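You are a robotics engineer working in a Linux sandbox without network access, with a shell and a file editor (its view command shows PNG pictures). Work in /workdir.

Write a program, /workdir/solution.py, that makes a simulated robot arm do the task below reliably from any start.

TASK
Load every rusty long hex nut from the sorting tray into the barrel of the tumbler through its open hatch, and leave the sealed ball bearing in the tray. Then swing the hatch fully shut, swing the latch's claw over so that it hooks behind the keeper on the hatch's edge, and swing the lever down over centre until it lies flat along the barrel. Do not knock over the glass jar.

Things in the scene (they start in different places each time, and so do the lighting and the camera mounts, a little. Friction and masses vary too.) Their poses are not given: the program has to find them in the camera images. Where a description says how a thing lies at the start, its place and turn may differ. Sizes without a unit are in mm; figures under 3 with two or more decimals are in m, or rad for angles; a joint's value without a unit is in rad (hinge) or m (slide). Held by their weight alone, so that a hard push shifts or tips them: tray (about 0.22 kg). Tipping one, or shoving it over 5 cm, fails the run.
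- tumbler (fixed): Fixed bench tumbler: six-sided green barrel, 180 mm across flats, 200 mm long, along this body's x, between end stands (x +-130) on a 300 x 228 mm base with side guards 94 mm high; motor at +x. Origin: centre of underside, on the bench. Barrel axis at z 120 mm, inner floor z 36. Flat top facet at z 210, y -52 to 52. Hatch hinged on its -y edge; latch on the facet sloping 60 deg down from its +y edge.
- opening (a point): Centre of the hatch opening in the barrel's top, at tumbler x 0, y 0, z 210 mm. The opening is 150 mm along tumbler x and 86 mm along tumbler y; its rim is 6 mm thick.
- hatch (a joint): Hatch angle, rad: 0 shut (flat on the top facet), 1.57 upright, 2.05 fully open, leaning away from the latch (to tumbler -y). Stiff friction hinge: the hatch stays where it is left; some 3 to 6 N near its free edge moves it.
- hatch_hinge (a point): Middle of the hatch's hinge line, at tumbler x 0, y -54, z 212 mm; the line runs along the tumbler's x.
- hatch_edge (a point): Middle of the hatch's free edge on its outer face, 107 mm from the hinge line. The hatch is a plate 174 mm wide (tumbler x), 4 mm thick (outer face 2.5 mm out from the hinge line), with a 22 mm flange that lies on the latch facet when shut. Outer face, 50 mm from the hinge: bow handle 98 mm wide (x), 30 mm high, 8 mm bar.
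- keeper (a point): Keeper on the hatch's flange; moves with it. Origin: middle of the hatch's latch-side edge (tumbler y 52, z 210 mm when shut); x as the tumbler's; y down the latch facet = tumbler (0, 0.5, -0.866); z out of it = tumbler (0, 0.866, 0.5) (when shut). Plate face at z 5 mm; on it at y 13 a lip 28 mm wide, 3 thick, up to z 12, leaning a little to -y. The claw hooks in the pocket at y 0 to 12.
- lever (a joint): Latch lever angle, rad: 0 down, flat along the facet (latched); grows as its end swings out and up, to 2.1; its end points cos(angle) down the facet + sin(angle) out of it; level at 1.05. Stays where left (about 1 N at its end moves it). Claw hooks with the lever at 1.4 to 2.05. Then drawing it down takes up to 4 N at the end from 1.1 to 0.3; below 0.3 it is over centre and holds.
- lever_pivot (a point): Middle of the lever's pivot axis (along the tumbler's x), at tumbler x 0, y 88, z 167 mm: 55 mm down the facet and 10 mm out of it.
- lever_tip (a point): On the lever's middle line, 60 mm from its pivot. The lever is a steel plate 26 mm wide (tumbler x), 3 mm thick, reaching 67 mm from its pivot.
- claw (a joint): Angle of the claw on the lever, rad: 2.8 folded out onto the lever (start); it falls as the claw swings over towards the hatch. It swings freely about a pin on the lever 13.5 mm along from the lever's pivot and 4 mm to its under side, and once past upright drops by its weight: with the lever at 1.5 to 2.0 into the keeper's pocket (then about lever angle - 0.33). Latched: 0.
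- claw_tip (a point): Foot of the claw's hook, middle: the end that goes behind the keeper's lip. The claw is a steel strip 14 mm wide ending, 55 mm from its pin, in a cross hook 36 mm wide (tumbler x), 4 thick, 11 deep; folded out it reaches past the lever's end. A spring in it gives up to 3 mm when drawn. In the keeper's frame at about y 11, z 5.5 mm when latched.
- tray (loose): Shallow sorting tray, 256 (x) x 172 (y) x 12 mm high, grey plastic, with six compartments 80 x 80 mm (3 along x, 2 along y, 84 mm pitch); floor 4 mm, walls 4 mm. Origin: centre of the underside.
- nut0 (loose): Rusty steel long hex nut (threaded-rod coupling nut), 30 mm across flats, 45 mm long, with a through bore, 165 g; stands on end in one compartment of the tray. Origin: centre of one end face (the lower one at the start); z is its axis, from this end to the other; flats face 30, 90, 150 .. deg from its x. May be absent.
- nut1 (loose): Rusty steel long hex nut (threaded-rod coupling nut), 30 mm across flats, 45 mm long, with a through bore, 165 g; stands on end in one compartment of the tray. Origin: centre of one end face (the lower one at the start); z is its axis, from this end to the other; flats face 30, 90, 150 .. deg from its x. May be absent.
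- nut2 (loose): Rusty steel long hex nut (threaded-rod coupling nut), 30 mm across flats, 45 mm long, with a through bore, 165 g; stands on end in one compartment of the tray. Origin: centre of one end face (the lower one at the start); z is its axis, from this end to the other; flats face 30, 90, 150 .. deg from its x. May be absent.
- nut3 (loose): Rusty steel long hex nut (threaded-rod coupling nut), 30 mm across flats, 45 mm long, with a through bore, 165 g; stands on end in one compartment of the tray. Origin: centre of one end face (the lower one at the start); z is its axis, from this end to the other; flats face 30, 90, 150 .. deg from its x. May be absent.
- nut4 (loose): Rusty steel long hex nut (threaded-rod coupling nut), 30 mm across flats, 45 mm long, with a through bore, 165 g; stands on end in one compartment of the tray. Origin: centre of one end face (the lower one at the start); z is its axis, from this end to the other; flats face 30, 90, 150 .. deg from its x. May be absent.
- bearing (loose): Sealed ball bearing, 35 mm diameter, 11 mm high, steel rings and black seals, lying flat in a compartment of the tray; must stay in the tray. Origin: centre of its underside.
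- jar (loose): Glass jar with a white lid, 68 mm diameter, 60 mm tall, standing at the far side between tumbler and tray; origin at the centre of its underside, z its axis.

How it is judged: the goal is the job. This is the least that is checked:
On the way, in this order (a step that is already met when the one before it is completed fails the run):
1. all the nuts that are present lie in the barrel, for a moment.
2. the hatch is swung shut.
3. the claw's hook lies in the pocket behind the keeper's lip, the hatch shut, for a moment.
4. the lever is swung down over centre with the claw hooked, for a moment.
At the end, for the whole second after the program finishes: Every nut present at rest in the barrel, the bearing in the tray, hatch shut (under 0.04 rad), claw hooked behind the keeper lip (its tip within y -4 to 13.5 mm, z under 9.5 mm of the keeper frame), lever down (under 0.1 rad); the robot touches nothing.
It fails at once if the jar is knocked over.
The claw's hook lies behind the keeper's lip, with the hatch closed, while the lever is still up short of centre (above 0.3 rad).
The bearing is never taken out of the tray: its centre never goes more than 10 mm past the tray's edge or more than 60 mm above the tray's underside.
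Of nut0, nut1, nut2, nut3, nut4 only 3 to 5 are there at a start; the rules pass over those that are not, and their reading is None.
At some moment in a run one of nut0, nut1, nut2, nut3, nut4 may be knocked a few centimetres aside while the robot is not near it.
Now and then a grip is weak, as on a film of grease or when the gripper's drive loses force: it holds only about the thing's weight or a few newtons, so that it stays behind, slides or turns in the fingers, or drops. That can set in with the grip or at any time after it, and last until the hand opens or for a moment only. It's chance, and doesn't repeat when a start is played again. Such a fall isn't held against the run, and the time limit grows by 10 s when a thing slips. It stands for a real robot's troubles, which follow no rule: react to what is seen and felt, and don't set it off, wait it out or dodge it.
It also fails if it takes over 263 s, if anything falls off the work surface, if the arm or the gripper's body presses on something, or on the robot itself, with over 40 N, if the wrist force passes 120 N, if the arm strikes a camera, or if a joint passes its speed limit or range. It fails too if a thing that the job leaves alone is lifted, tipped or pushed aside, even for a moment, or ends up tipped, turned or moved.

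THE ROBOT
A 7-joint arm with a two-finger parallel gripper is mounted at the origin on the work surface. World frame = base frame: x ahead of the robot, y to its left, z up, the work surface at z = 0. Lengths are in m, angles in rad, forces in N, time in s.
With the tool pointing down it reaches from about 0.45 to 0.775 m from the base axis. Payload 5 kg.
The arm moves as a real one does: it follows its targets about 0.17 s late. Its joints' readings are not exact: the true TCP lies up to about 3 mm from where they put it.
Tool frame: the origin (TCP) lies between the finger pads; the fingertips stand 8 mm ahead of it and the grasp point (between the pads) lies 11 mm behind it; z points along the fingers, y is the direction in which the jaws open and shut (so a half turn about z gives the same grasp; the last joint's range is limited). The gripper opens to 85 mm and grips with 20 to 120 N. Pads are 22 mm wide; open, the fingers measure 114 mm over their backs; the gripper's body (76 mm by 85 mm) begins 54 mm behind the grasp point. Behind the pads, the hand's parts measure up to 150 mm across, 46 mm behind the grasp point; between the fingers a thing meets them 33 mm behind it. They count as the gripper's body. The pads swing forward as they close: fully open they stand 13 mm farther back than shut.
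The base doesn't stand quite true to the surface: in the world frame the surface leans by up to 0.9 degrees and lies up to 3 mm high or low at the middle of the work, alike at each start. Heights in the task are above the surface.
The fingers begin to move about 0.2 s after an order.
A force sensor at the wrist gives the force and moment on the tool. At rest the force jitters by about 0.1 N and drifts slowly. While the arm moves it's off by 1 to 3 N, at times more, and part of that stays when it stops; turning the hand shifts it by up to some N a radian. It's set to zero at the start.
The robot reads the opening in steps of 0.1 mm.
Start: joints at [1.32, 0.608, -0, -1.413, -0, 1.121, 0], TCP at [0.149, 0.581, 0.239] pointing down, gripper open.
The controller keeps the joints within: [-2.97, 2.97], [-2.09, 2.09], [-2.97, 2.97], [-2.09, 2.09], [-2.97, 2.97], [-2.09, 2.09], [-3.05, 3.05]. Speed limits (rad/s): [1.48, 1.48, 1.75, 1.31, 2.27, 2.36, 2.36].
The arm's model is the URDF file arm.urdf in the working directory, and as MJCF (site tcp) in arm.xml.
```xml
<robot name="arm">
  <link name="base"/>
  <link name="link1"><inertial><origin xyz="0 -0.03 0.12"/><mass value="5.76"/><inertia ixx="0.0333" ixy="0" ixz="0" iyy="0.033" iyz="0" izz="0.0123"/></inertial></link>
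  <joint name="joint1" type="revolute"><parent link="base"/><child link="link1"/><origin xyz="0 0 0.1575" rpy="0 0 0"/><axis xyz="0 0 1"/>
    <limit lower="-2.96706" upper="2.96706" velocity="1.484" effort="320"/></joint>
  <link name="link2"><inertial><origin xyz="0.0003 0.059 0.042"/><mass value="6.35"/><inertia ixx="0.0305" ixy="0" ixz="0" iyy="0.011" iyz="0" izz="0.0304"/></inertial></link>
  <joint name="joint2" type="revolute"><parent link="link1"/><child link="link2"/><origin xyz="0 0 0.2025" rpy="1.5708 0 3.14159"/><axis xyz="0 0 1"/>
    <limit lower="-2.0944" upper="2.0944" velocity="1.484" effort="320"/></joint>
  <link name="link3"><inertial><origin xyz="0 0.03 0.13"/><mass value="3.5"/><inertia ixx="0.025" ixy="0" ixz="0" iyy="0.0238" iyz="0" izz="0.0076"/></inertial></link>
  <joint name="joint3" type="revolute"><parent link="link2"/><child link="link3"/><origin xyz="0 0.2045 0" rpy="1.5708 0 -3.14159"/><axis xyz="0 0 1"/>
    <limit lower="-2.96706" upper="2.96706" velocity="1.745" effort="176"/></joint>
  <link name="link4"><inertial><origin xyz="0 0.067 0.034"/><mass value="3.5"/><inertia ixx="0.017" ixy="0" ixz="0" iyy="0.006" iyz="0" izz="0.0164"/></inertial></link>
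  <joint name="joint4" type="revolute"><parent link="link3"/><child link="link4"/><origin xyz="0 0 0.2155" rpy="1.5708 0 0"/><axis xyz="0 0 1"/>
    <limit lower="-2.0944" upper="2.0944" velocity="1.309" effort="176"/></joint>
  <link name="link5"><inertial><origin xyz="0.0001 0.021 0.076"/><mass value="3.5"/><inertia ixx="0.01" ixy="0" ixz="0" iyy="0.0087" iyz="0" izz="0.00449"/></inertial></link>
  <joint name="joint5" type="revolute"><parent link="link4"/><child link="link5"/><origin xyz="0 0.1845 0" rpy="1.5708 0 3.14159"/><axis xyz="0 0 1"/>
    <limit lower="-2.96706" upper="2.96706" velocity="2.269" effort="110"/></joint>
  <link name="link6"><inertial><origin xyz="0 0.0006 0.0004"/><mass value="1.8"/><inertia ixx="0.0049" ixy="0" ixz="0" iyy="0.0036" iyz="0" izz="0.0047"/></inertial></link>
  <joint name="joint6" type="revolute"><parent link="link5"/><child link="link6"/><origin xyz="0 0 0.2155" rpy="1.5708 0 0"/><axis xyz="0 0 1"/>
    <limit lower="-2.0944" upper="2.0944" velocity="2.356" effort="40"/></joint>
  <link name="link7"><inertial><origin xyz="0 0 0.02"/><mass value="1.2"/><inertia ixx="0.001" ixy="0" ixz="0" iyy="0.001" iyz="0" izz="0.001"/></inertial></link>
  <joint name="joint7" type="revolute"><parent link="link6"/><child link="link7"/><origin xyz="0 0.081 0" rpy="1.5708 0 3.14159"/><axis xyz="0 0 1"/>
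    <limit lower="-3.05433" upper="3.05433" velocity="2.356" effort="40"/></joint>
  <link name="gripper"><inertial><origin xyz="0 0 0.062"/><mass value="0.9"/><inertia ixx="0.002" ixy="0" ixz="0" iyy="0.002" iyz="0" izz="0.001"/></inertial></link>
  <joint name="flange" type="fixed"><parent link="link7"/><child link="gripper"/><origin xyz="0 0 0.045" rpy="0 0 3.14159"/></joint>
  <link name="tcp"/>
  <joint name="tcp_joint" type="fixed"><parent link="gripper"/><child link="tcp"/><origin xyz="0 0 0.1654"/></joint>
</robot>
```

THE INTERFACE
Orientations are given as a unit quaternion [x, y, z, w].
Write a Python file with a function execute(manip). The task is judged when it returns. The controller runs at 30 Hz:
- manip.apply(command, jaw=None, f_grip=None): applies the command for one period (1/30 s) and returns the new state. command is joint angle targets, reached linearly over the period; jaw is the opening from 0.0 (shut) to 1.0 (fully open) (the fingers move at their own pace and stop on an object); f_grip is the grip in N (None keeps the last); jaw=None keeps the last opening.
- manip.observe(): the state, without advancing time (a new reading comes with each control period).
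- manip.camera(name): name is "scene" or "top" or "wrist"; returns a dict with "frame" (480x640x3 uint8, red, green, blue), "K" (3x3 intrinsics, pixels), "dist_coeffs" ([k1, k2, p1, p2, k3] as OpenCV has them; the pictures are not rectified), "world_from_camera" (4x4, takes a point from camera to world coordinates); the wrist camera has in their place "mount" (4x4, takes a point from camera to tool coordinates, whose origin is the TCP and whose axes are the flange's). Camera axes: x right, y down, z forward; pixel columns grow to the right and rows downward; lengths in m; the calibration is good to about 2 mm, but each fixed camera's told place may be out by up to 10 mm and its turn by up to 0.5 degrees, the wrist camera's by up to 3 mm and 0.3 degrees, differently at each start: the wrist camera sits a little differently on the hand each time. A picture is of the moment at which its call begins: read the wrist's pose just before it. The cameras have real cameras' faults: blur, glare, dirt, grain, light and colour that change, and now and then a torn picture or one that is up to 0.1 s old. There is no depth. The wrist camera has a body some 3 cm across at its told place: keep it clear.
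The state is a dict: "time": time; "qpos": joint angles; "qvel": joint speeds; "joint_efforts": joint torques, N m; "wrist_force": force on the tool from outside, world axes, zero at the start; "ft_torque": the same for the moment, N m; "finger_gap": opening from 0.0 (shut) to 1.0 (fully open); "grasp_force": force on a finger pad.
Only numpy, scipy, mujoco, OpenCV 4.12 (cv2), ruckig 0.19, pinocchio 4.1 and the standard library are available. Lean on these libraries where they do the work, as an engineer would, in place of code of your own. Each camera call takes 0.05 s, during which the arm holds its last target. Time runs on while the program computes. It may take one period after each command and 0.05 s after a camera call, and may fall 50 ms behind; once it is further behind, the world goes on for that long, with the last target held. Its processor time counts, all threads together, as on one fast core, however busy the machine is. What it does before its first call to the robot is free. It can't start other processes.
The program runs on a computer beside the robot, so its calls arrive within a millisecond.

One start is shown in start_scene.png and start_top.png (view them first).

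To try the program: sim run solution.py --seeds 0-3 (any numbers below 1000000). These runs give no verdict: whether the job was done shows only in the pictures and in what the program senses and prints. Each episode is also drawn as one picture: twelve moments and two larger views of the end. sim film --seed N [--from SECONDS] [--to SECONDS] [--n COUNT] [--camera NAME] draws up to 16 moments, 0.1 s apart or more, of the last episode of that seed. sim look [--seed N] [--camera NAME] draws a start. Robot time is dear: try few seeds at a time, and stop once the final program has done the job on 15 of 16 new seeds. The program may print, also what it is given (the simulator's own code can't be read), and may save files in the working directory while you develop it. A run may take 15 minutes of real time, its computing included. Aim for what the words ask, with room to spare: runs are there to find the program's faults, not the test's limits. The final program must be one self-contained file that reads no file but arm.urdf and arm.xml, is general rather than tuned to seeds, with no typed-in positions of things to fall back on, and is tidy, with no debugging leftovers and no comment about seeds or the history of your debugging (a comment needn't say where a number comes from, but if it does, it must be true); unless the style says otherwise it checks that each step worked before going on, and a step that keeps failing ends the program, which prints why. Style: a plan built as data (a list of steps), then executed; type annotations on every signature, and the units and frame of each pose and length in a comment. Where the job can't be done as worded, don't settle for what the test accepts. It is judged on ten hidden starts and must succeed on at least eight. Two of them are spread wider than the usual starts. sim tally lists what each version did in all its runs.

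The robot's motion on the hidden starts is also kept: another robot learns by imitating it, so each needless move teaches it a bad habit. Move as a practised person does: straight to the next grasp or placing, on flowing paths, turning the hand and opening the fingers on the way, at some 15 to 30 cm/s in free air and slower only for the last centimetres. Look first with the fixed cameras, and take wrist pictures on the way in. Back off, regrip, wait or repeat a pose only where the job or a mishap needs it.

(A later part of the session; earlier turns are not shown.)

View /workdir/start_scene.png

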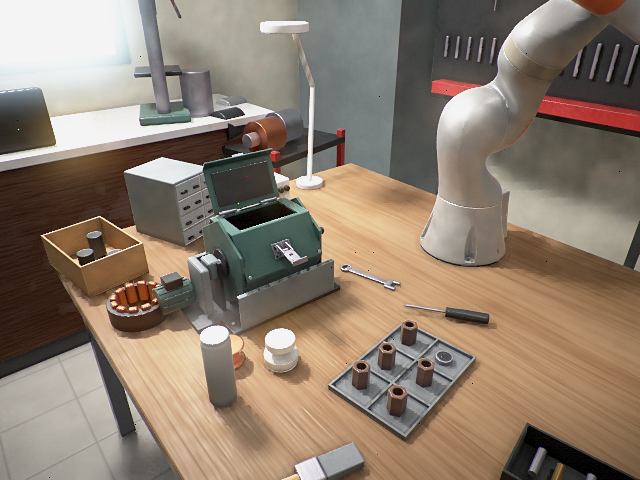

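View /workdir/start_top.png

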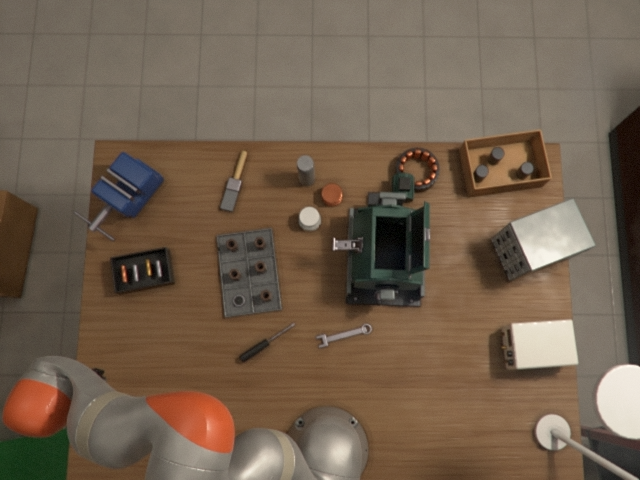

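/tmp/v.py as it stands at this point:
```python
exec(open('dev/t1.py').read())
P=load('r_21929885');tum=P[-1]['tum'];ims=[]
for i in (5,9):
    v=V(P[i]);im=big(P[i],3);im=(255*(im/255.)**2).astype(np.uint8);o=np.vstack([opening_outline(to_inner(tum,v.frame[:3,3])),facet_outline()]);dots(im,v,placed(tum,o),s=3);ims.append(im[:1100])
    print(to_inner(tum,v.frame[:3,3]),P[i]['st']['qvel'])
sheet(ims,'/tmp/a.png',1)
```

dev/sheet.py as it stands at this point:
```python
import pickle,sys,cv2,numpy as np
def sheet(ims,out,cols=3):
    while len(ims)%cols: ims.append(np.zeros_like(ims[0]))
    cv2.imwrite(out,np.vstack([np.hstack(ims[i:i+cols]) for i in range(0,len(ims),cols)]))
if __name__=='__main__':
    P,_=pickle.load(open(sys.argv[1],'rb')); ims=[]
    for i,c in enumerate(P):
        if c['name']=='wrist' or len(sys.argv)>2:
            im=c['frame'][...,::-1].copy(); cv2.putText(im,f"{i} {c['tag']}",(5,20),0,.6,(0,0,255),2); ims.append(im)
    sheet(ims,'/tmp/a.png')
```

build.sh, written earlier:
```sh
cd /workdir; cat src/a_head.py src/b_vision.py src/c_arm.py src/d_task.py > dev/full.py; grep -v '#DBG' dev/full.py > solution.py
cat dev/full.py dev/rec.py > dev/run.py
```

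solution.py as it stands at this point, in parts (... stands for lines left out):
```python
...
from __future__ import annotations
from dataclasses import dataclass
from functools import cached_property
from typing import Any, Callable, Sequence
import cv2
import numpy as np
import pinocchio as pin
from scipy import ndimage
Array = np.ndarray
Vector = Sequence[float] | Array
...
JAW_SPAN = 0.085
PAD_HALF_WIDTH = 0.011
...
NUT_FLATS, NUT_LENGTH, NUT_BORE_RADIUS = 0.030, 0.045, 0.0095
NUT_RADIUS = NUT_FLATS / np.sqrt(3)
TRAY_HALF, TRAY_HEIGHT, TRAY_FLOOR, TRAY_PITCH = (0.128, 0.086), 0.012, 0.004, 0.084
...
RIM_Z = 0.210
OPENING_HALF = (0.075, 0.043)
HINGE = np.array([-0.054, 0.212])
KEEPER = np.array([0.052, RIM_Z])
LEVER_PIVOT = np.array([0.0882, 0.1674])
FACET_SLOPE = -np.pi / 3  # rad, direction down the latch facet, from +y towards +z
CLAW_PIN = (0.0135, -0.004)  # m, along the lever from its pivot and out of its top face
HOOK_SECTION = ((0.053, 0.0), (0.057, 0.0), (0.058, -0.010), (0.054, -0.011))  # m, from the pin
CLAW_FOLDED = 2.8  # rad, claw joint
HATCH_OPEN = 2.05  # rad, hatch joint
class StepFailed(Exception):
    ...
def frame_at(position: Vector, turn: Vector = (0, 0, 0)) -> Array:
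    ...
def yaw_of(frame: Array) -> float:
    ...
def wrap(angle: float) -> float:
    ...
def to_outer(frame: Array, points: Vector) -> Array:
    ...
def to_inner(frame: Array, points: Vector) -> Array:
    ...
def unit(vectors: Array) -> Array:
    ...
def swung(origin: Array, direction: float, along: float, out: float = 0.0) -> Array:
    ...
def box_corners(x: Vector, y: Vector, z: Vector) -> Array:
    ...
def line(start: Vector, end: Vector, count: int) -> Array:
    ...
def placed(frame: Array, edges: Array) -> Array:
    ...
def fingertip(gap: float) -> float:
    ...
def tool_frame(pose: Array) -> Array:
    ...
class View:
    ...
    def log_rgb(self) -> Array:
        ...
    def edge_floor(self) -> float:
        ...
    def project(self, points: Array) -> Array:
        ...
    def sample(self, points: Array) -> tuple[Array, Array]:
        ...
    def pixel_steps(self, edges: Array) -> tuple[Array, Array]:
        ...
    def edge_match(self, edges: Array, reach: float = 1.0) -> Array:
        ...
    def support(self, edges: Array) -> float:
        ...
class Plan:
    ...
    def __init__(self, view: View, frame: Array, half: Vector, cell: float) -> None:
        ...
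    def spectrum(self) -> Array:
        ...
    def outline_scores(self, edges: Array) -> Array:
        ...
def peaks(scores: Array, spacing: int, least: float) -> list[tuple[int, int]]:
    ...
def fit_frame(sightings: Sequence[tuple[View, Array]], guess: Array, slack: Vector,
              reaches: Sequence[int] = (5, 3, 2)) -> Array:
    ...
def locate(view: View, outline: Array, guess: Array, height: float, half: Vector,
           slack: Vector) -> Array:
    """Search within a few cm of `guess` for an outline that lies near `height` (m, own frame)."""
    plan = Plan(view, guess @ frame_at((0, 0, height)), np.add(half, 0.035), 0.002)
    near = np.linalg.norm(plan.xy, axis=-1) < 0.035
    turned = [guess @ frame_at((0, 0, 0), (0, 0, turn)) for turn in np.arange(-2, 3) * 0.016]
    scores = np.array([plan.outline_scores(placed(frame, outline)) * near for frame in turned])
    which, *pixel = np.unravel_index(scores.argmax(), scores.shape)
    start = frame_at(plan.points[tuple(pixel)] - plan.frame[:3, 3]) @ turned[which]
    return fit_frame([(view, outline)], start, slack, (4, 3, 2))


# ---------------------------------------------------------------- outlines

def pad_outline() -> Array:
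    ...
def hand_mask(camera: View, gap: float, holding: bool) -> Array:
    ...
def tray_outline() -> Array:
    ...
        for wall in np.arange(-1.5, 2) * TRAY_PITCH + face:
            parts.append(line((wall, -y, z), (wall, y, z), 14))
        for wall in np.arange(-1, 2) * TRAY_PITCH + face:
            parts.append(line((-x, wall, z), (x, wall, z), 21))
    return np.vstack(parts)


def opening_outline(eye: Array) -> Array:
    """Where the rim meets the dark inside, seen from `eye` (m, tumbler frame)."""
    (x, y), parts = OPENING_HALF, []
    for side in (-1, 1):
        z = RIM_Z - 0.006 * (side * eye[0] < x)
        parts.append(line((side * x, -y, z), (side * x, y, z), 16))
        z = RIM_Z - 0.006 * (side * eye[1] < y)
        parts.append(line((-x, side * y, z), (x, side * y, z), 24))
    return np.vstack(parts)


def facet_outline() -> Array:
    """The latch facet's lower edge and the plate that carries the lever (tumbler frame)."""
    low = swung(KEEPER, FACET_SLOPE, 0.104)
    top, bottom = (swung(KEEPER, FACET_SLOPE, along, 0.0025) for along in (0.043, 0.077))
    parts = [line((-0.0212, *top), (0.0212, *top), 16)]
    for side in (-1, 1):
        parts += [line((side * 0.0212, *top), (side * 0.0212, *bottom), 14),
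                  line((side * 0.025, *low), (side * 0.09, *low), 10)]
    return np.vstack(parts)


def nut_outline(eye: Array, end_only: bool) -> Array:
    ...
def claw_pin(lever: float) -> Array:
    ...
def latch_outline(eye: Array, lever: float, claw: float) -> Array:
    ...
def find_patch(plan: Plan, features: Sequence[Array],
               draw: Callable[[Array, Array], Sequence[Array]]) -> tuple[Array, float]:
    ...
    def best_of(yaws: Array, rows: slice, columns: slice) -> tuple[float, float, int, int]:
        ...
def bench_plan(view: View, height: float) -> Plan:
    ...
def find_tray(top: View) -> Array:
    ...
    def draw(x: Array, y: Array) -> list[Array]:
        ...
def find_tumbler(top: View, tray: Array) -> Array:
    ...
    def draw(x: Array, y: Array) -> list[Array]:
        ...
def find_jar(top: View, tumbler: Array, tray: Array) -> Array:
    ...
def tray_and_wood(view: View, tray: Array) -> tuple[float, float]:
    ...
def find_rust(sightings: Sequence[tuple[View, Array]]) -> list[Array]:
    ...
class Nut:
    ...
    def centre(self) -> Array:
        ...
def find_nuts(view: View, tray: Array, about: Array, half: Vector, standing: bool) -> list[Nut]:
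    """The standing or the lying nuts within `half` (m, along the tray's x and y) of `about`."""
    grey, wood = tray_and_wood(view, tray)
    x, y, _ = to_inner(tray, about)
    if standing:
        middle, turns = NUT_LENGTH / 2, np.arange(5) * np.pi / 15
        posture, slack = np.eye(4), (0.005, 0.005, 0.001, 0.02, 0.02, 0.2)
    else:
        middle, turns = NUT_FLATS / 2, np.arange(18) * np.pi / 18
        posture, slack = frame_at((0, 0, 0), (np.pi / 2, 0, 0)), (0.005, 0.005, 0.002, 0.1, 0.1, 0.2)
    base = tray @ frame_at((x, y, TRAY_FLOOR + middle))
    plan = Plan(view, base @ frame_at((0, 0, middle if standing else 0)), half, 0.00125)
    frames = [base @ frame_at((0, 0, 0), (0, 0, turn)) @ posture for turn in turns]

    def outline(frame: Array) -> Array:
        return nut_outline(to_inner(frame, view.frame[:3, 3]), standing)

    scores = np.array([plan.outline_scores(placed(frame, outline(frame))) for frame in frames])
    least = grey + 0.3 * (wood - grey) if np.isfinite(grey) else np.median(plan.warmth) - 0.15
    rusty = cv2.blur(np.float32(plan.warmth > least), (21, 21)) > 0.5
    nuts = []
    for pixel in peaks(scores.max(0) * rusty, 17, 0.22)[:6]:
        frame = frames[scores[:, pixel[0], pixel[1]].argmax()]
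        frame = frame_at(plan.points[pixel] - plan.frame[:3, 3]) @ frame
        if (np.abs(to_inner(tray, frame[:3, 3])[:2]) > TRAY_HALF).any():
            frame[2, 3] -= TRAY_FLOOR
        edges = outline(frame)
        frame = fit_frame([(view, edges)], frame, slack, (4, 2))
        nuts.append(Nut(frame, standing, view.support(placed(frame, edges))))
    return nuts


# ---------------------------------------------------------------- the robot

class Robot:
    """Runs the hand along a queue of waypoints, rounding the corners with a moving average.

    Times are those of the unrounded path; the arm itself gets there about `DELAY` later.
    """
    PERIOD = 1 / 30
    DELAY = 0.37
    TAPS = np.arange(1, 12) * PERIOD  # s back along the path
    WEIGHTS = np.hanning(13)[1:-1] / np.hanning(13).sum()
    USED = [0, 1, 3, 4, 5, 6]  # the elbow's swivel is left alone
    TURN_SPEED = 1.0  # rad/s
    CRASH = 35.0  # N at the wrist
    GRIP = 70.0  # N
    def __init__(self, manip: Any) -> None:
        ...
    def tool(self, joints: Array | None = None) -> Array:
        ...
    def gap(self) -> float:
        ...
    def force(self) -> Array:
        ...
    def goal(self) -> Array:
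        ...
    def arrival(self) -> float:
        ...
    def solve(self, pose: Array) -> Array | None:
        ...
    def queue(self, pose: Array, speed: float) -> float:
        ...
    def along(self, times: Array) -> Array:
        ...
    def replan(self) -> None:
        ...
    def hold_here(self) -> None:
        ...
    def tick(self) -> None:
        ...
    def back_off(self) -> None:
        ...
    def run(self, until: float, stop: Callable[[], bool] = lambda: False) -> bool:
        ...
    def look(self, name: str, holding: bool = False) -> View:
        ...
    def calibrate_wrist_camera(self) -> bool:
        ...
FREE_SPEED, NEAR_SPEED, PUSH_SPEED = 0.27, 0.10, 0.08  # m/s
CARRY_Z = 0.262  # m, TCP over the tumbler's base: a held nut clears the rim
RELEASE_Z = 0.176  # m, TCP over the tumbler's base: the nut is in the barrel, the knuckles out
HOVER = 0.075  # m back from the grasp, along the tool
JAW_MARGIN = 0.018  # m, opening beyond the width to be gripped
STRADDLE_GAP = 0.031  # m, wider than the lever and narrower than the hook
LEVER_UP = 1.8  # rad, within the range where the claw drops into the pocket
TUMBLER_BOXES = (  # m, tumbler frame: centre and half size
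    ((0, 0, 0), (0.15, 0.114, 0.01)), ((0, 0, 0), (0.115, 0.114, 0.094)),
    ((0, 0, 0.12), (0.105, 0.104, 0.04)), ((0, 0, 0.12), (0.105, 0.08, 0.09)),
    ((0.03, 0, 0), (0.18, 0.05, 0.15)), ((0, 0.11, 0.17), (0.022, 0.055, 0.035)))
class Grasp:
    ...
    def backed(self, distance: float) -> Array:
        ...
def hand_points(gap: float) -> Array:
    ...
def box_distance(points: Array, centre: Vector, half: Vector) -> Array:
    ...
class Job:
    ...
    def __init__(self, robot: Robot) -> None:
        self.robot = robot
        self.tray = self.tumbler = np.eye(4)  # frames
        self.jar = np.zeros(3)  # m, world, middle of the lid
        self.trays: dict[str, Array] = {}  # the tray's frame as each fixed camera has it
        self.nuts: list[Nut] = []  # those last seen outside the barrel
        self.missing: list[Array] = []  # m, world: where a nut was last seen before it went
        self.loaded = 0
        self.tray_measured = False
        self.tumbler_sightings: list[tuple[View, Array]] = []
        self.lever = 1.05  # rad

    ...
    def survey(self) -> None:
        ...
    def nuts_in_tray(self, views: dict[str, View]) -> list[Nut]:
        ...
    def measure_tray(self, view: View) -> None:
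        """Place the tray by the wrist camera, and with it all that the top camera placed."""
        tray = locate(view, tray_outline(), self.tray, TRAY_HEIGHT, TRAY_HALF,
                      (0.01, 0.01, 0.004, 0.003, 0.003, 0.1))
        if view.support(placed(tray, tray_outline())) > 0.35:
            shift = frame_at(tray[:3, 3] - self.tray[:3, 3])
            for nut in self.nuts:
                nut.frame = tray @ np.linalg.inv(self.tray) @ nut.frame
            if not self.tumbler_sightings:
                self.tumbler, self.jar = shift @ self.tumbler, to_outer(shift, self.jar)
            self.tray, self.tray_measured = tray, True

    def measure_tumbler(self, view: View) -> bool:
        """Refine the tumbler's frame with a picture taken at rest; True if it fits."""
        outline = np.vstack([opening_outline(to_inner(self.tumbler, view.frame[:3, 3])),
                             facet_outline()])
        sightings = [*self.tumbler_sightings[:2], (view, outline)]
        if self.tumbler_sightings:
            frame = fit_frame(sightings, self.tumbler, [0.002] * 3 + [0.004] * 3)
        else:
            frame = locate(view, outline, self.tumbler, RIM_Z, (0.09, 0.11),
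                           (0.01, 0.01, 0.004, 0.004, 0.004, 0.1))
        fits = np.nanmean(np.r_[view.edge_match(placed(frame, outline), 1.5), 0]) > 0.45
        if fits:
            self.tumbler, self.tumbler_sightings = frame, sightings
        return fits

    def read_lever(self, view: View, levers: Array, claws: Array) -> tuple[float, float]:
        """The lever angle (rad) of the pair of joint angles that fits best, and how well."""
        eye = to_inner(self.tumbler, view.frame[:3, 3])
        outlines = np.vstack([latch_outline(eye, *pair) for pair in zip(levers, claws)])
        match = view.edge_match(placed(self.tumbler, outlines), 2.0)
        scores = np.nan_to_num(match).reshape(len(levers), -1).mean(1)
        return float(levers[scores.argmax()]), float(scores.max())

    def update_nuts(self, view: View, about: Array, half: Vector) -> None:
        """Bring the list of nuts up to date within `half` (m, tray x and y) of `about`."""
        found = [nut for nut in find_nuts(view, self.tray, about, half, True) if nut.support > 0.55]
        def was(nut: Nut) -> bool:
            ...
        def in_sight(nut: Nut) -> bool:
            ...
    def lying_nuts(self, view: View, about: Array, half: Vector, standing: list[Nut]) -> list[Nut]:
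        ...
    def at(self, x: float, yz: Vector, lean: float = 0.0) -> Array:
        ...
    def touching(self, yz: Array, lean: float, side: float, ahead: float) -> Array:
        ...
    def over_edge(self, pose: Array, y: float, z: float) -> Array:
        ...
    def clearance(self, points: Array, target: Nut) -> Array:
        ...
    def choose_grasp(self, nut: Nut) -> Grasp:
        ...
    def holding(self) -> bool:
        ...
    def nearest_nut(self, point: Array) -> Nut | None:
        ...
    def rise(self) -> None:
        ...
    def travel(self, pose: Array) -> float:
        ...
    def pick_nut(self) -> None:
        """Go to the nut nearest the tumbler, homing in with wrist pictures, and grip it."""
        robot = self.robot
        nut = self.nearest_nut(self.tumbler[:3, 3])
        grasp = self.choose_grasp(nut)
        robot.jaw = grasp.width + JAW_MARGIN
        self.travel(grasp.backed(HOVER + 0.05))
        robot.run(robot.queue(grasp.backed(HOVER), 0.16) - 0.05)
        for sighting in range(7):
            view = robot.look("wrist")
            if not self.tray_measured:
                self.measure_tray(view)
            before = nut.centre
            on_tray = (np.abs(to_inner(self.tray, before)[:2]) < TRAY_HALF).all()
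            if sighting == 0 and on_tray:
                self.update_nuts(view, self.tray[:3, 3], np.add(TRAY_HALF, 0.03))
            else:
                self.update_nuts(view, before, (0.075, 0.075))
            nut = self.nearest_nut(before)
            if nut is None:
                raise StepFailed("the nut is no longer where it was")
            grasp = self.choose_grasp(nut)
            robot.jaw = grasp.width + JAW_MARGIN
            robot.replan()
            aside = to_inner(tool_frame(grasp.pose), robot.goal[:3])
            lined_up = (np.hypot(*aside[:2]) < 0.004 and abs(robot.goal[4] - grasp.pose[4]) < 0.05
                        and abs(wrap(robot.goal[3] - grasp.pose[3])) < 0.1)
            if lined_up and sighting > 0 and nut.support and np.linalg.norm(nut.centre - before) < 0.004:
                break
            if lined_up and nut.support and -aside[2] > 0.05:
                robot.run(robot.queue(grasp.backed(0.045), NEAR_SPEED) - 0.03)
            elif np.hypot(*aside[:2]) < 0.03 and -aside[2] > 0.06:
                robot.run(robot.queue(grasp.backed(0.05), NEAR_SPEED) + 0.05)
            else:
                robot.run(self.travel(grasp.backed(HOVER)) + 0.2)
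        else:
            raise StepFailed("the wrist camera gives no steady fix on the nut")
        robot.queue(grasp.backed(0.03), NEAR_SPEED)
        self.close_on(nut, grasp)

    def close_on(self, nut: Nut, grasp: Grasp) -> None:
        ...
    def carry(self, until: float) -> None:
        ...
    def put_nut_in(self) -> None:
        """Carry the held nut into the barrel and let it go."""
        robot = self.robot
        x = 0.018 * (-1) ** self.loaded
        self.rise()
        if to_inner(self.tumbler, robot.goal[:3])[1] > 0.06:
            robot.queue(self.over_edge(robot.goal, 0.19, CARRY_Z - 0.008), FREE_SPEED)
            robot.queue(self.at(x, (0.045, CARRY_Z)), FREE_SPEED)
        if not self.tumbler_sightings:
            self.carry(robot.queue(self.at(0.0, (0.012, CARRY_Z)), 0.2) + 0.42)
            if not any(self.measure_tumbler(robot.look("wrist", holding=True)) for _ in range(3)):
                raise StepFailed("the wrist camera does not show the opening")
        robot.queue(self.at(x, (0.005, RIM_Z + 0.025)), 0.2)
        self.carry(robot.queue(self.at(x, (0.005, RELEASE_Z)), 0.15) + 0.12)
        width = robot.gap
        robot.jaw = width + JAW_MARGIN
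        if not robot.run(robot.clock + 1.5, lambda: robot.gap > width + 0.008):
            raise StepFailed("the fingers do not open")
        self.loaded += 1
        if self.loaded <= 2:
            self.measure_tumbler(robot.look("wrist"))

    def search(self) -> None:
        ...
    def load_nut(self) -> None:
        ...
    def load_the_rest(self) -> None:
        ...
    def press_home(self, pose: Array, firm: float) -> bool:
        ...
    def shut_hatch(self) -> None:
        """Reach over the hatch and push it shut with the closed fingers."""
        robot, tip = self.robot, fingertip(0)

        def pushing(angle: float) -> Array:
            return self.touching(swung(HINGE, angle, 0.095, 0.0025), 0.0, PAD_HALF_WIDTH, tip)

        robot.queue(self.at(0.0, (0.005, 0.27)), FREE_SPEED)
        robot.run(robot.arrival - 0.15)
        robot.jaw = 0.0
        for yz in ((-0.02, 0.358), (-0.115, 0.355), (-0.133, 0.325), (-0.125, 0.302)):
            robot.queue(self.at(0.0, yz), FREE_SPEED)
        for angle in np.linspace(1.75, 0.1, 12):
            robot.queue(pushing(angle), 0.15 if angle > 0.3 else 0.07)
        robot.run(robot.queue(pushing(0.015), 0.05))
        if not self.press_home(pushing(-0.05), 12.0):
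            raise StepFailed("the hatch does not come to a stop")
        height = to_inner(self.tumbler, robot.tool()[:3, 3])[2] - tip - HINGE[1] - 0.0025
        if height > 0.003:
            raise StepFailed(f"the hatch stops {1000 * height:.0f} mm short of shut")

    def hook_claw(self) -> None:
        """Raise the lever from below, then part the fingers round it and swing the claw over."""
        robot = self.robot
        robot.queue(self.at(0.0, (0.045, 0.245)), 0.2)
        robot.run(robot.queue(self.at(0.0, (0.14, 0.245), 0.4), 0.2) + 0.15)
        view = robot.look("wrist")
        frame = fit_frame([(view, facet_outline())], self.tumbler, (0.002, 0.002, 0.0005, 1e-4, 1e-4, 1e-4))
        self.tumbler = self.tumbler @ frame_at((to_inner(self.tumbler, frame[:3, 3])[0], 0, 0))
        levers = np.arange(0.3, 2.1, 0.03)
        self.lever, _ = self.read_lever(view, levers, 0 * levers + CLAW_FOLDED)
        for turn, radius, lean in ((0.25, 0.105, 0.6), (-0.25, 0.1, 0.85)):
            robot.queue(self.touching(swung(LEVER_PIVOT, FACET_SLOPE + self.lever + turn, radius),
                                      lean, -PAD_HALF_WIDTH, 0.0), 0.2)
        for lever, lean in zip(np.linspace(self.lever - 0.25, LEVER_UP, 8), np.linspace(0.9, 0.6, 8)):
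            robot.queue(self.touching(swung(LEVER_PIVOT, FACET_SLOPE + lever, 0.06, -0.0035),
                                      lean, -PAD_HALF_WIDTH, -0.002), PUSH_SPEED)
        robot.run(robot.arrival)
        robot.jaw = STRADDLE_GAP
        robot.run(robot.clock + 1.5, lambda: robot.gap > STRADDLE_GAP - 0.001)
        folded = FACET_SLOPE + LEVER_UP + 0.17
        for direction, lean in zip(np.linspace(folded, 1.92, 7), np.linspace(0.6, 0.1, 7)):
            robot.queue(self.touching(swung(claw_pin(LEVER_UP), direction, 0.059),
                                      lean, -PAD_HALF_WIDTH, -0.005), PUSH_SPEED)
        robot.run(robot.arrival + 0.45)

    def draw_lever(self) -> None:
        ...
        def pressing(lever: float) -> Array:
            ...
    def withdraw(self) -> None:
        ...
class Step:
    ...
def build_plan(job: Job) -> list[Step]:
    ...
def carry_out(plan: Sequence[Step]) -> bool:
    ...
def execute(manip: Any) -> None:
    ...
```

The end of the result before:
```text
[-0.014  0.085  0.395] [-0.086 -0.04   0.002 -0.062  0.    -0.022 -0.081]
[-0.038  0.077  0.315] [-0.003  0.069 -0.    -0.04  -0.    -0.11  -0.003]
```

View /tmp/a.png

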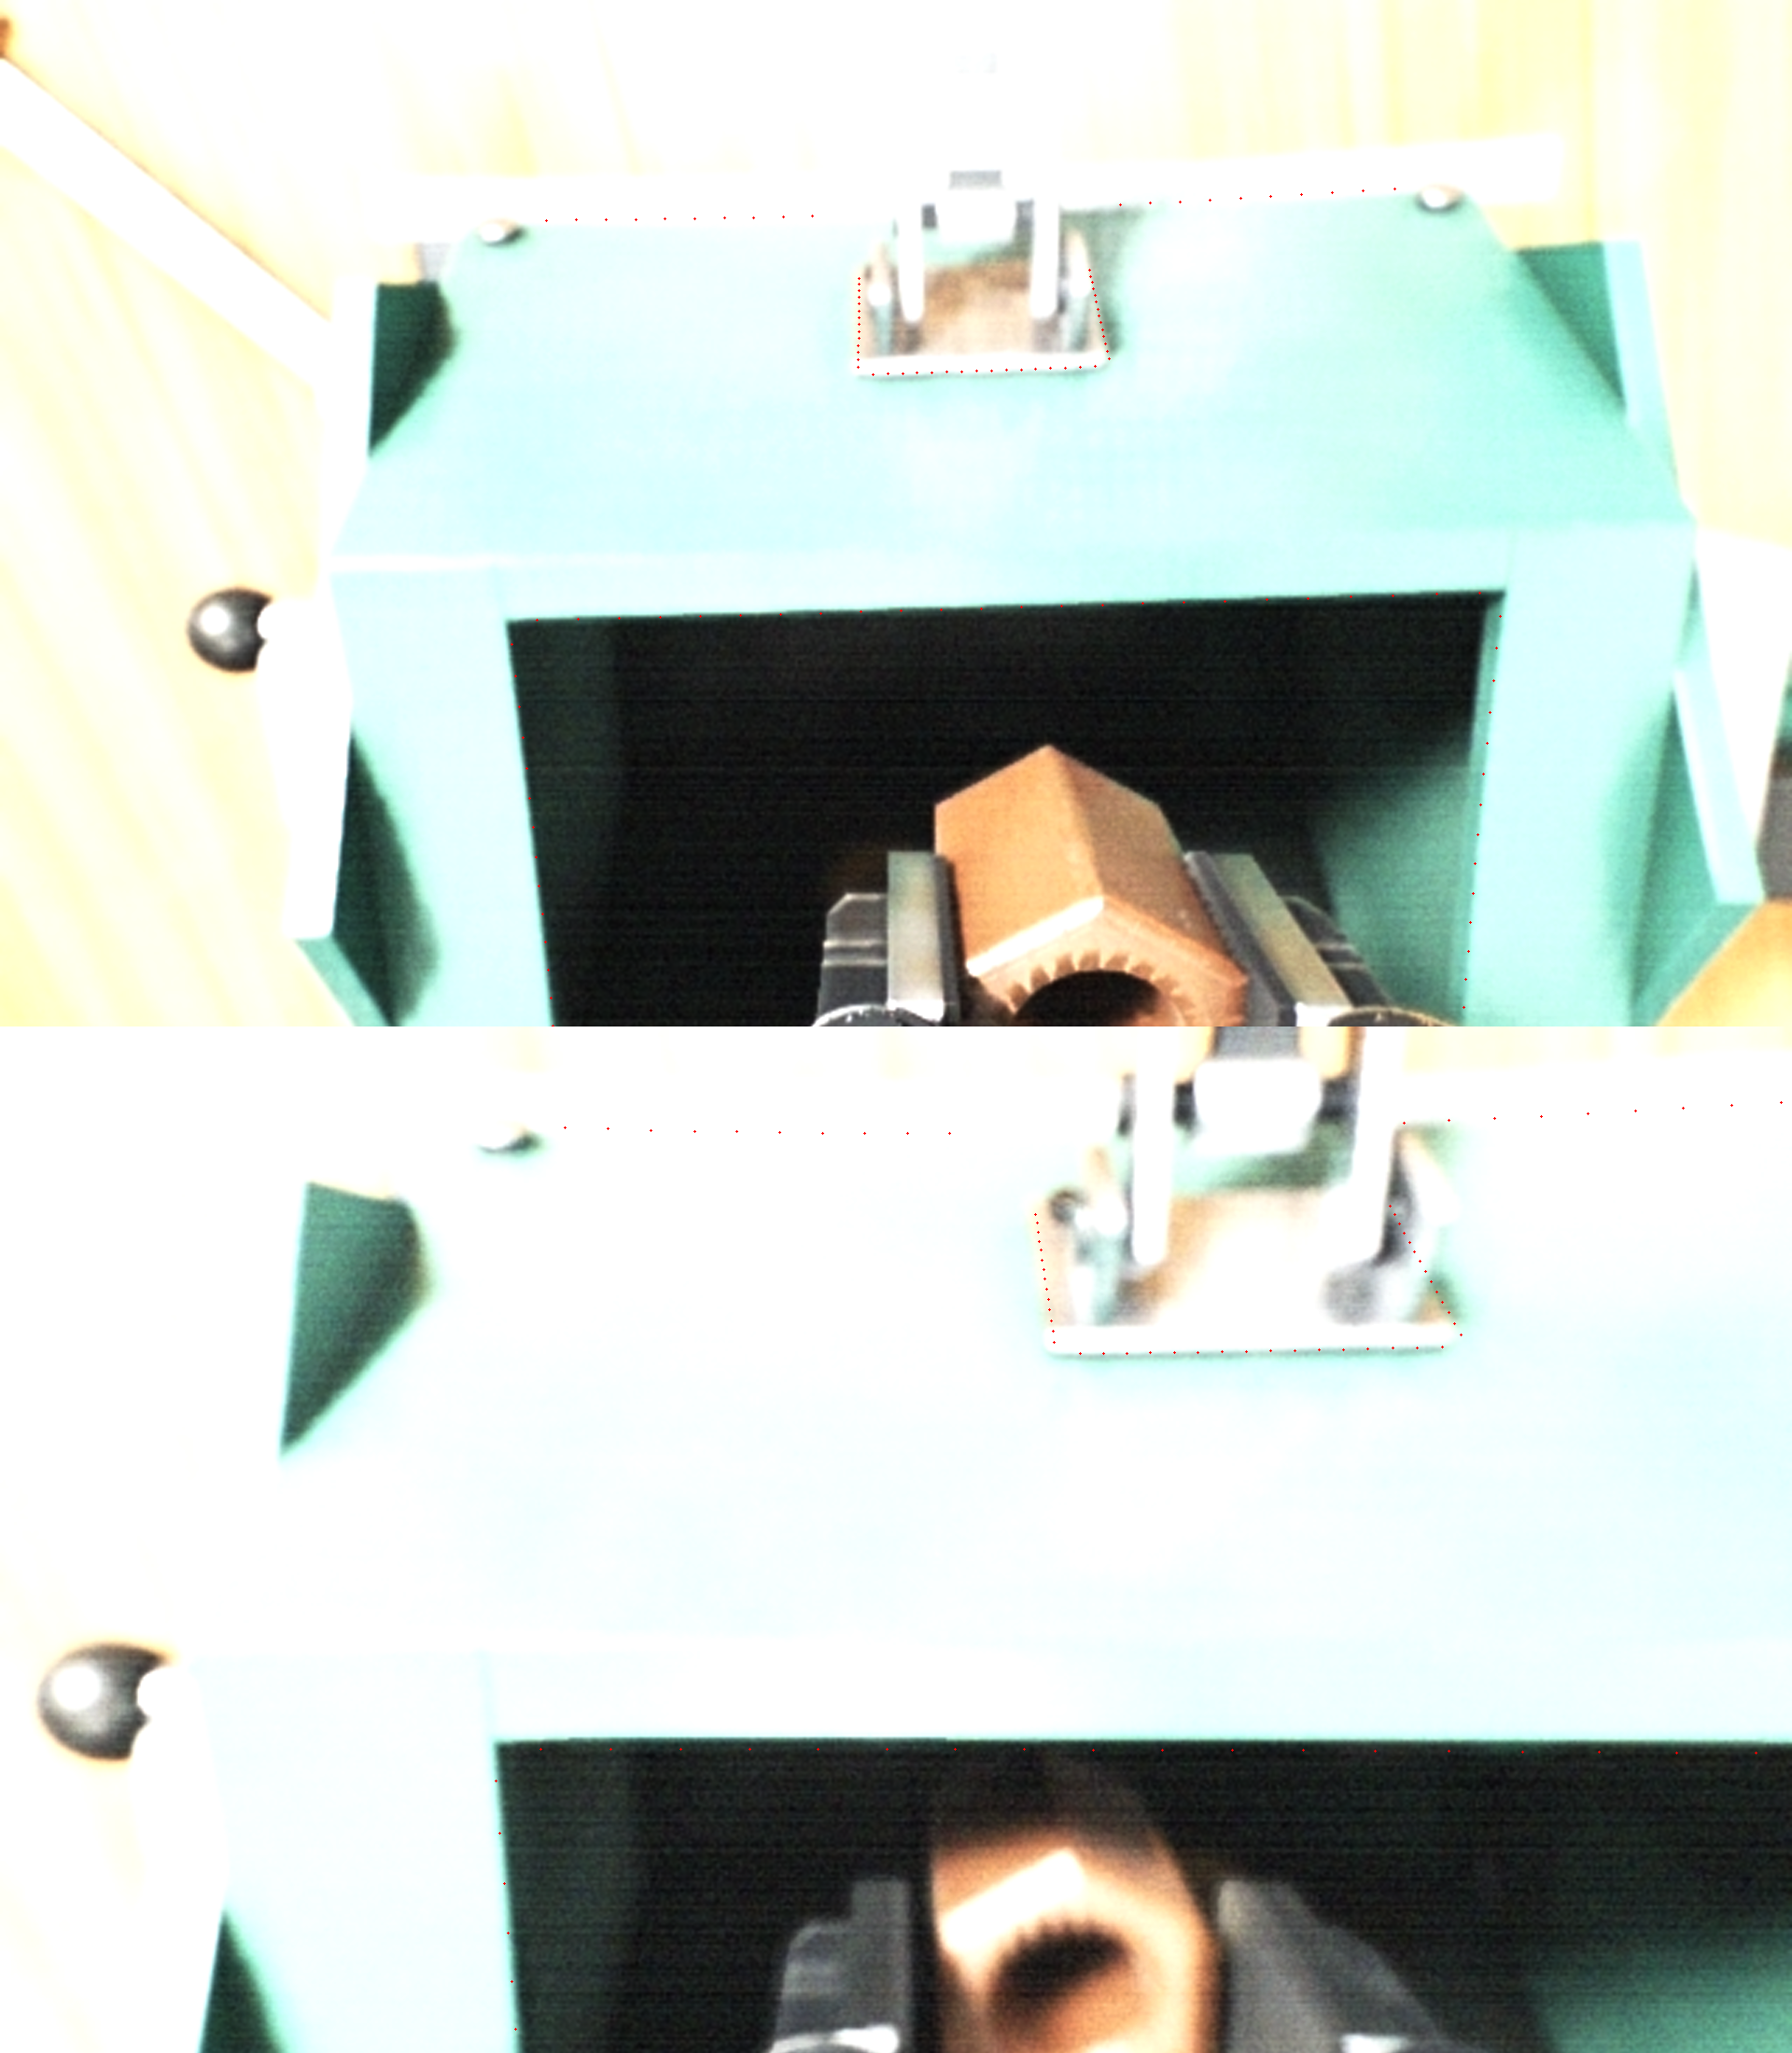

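```bash
cd /workdir; cat > dev/ed.py <<'E'
def rep(f,*pairs):
    p=f'/workdir/src/{f}.py'; s=open(p).read()
    for a,b in zip(pairs[::2],pairs[1::2]):
        assert s.count(a)==1,(s.count(a),a); s=s.replace(a,b)
    open(p,'w').write(s)
def between(f,a,b,new):
    p=f'/workdir/src/{f}.py'; s=open(p).read(); i=s.index(a); j=s.index(b,i) if b else len(s)
    open(p,'w').write(s[:i]+new+s[j:])
E
python - <<'E'
import sys; sys.path.insert(0,'dev')
from ed import *
between('b_vision','def opening_outline','def facet_outline','''def opening_outline(eye: Array) -> Array:
    """The rim's upper edges, and the lower ones that show from `eye` (m, tumbler frame)."""
    (x, y), parts = OPENING_HALF, []
    for side in (-1, 1):
        for z in (RIM_Z, RIM_Z - 0.006):
            if z == RIM_Z or side * eye[0] < x:
                parts.append(line((side * x, -y, z), (side * x, y, z), 16))
            if z == RIM_Z or side * eye[1] < y:
                parts.append(line((-x, side * y, z), (x, side * y, z), 24))
    return np.vstack(parts)


''')
between('b_vision','    start = frame_at(plan.points[tuple','\n\n# ------','''    start = frame_at(plan.points[tuple(pixel)] - plan.frame[:3, 3]) @ turned[which]
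    ray = unit(plan.points[tuple(pixel)] - view.frame[:3, 3])
    fits = [fit_frame([(view, outline)], frame_at(depth * ray) @ start, slack, (3, 2, 2))
            for depth in np.array([-1.2, 0, 1.2]) * slack[2]]
    return max(fits, key=lambda frame: np.nansum(view.edge_match(placed(frame, outline))))
''')
between('d_task','    def measure_tumbler','    def read_lever','''    def measure_tumbler(self, view: View) -> bool:
        """Place the tumbler by a wrist picture from above its opening; True if that fits."""
        outline = np.vstack([opening_outline(to_inner(self.tumbler, view.frame[:3, 3])),
                             facet_outline()])
        frame = locate(view, outline, self.tumbler, RIM_Z, (0.09, 0.11),
                       (0.01, 0.01, 0.004, 0.003, 0.003, 0.1))
        print("tumbler", 1000 * (frame[:3, 3] - self.tumbler[:3, 3]), frame[:3, 2], frame[:3, 3], view.support(placed(frame, outline)))  #DBG
        if view.support(placed(frame, outline)) > 0.35:
            self.tumbler, self.tumbler_measured = frame, True
        return self.tumbler_measured

    def measure_latch(self, view: View, slack_y: float) -> None:
        """Shift the tumbler's frame so that the latch lies where a wrist picture shows it."""
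        frame = fit_frame([(view, facet_outline())], self.tumbler,
                          (0.003, 0.003, 1e-4, 1e-4, 1e-4, 1e-4), (10, 5, 3, 2))
        x, y, _ = to_inner(self.tumbler, frame[:3, 3])
        print("latch", 1000 * to_inner(self.tumbler, frame[:3, 3]), view.support(placed(frame, facet_outline())))  #DBG
        if view.support(placed(frame, facet_outline())) > 0.4:
            self.tumbler = self.tumbler @ frame_at((x, np.clip(y, -slack_y, slack_y), 0))

''')
between('d_task','        view = robot.look("wrist")\n        frame = fit_frame','        levers = np.arange(0.3','''        view = robot.look("wrist")
        self.measure_latch(view, 0.0)
''')
rep('d_task','''        self.tray_measured = False
        self.tumbler_sightings: list[tuple[View, Array]] = []
''','''        self.tray_measured = self.tumbler_measured = False  # by the wrist camera
''','''            if not self.tumbler_sightings:
                self.tumbler, self.jar''','''            if not self.tumbler_measured:
                self.tumbler, self.jar''','if not self.tumbler_sightings:','if not self.tumbler_measured:',
'''        if self.loaded <= 2:
            self.measure_tumbler(robot.look("wrist"))
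''','','pushing(-0.05)','pushing(-0.1)','''        if height > 0.003:
            raise StepFailed(f"the hatch stops {1000 * height:.0f} mm short of shut")
''','''        if height > 0.005:
            raise StepFailed(f"the hatch stops {1000 * height:.0f} mm short of shut")
        self.tumbler = self.tumbler @ frame_at((0, 0, height))
        self.measure_latch(robot.look("wrist"), 0.005)
''')
rep('c_arm','GRIP = 70.0','GRIP = 60.0')
E
sh dev/build.sh; cat >> /tmp/v.py <<'E'
v=V(P[5]);o=np.vstack([opening_outline(to_inner(tum,v.frame[:3,3])),facet_outline()])
for dz in (-.004,0,.004):
  f=locate(v,o,frame_at((0,0,dz))@P[5]['tum'],RIM_Z,(.09,.11),(0.01, 0.01, 0.004, 0.003, 0.003, 0.1));print(f[:3,3]*1000,v.support(placed(f,o)))
E
python /tmp/v.py;  sim run dev/run.py --seeds 1; python dev/sheet.py $(ls -t data/r_* | head -1)
```

View /tmp/a.png

```text
[-0.014  0.085  0.395] [-0.086 -0.04   0.002 -0.062  0.    -0.022 -0.081]
[-0.038  0.077  0.315] [-0.003  0.069 -0.    -0.04  -0.    -0.11  -0.003]
[ 544.974 -177.472   -2.384] 0.6471256017684937
[ 543.943 -177.234   -0.322] 0.6578220725059509
[ 544.981 -177.458    3.298] 0.592194139957428
seed 1: ran (19.95 s, 0.15 s of it while the program computed)
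  peaks (forces smoothed over 0.04 s; joint_speed as a share of its limit): {'wrist_N': 15.98, 'joint_speed': 0.38}
  printed:
    tray [ 0.012 -0.02  -0.002] 0.8994925022125244
    3.0 nuts [([0.5455, 0.1809], True, 0.78), ([0.6173, 0.0822], True, 0.81), ([0.6271, 0.1735], True, 0.72)] 0 0 0
    3.6 nuts [([0.6182, 0.082], True, 0.87)] 2 0 0
    4.8 grip 0.02901744730679157 59.371990878134966 [0.618 0.082 0.026 1.032 0.   ]
    tumbler [ 0.267  1.434 -1.188] [-0.    -0.001  1.   ] [ 0.489 -0.21  -0.003] 0.7613916993141174
    8.0 loaded
    10.1 nuts [([0.6268, 0.1735], True, 0.74), ([0.5463, 0.1807], True, 0.7)] 0 0 0
    10.4 nuts [([0.5467, 0.1802], True, 0.85)] 1 0 0
    11.6 grip 0.02901744730679157 58.86163288727403 [0.547 0.18  0.026 1.468 0.   ]
    14.4 loaded
    16.6 nuts [([0.627, 0.173], True, 0.68)] 0 0 0
    16.9 nuts [([0.6275, 0.1724], True, 0.82)] 0 0 0
    18.1 grip 0.02901744730679157 59.81461700052023 [0.628 0.172 0.026 1.982 0.   ]
    load nut 3: the nut slipped out of the fingers
    load nut 3: search
    load nut 3: search
    load nut 3: search
    load nut 3: search
    Stopped: could not load nut 3 in 5 tries.
    r_21953811
seed 1 drawn, picture: /workdir/pics/film_20_1.png
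1 run
```

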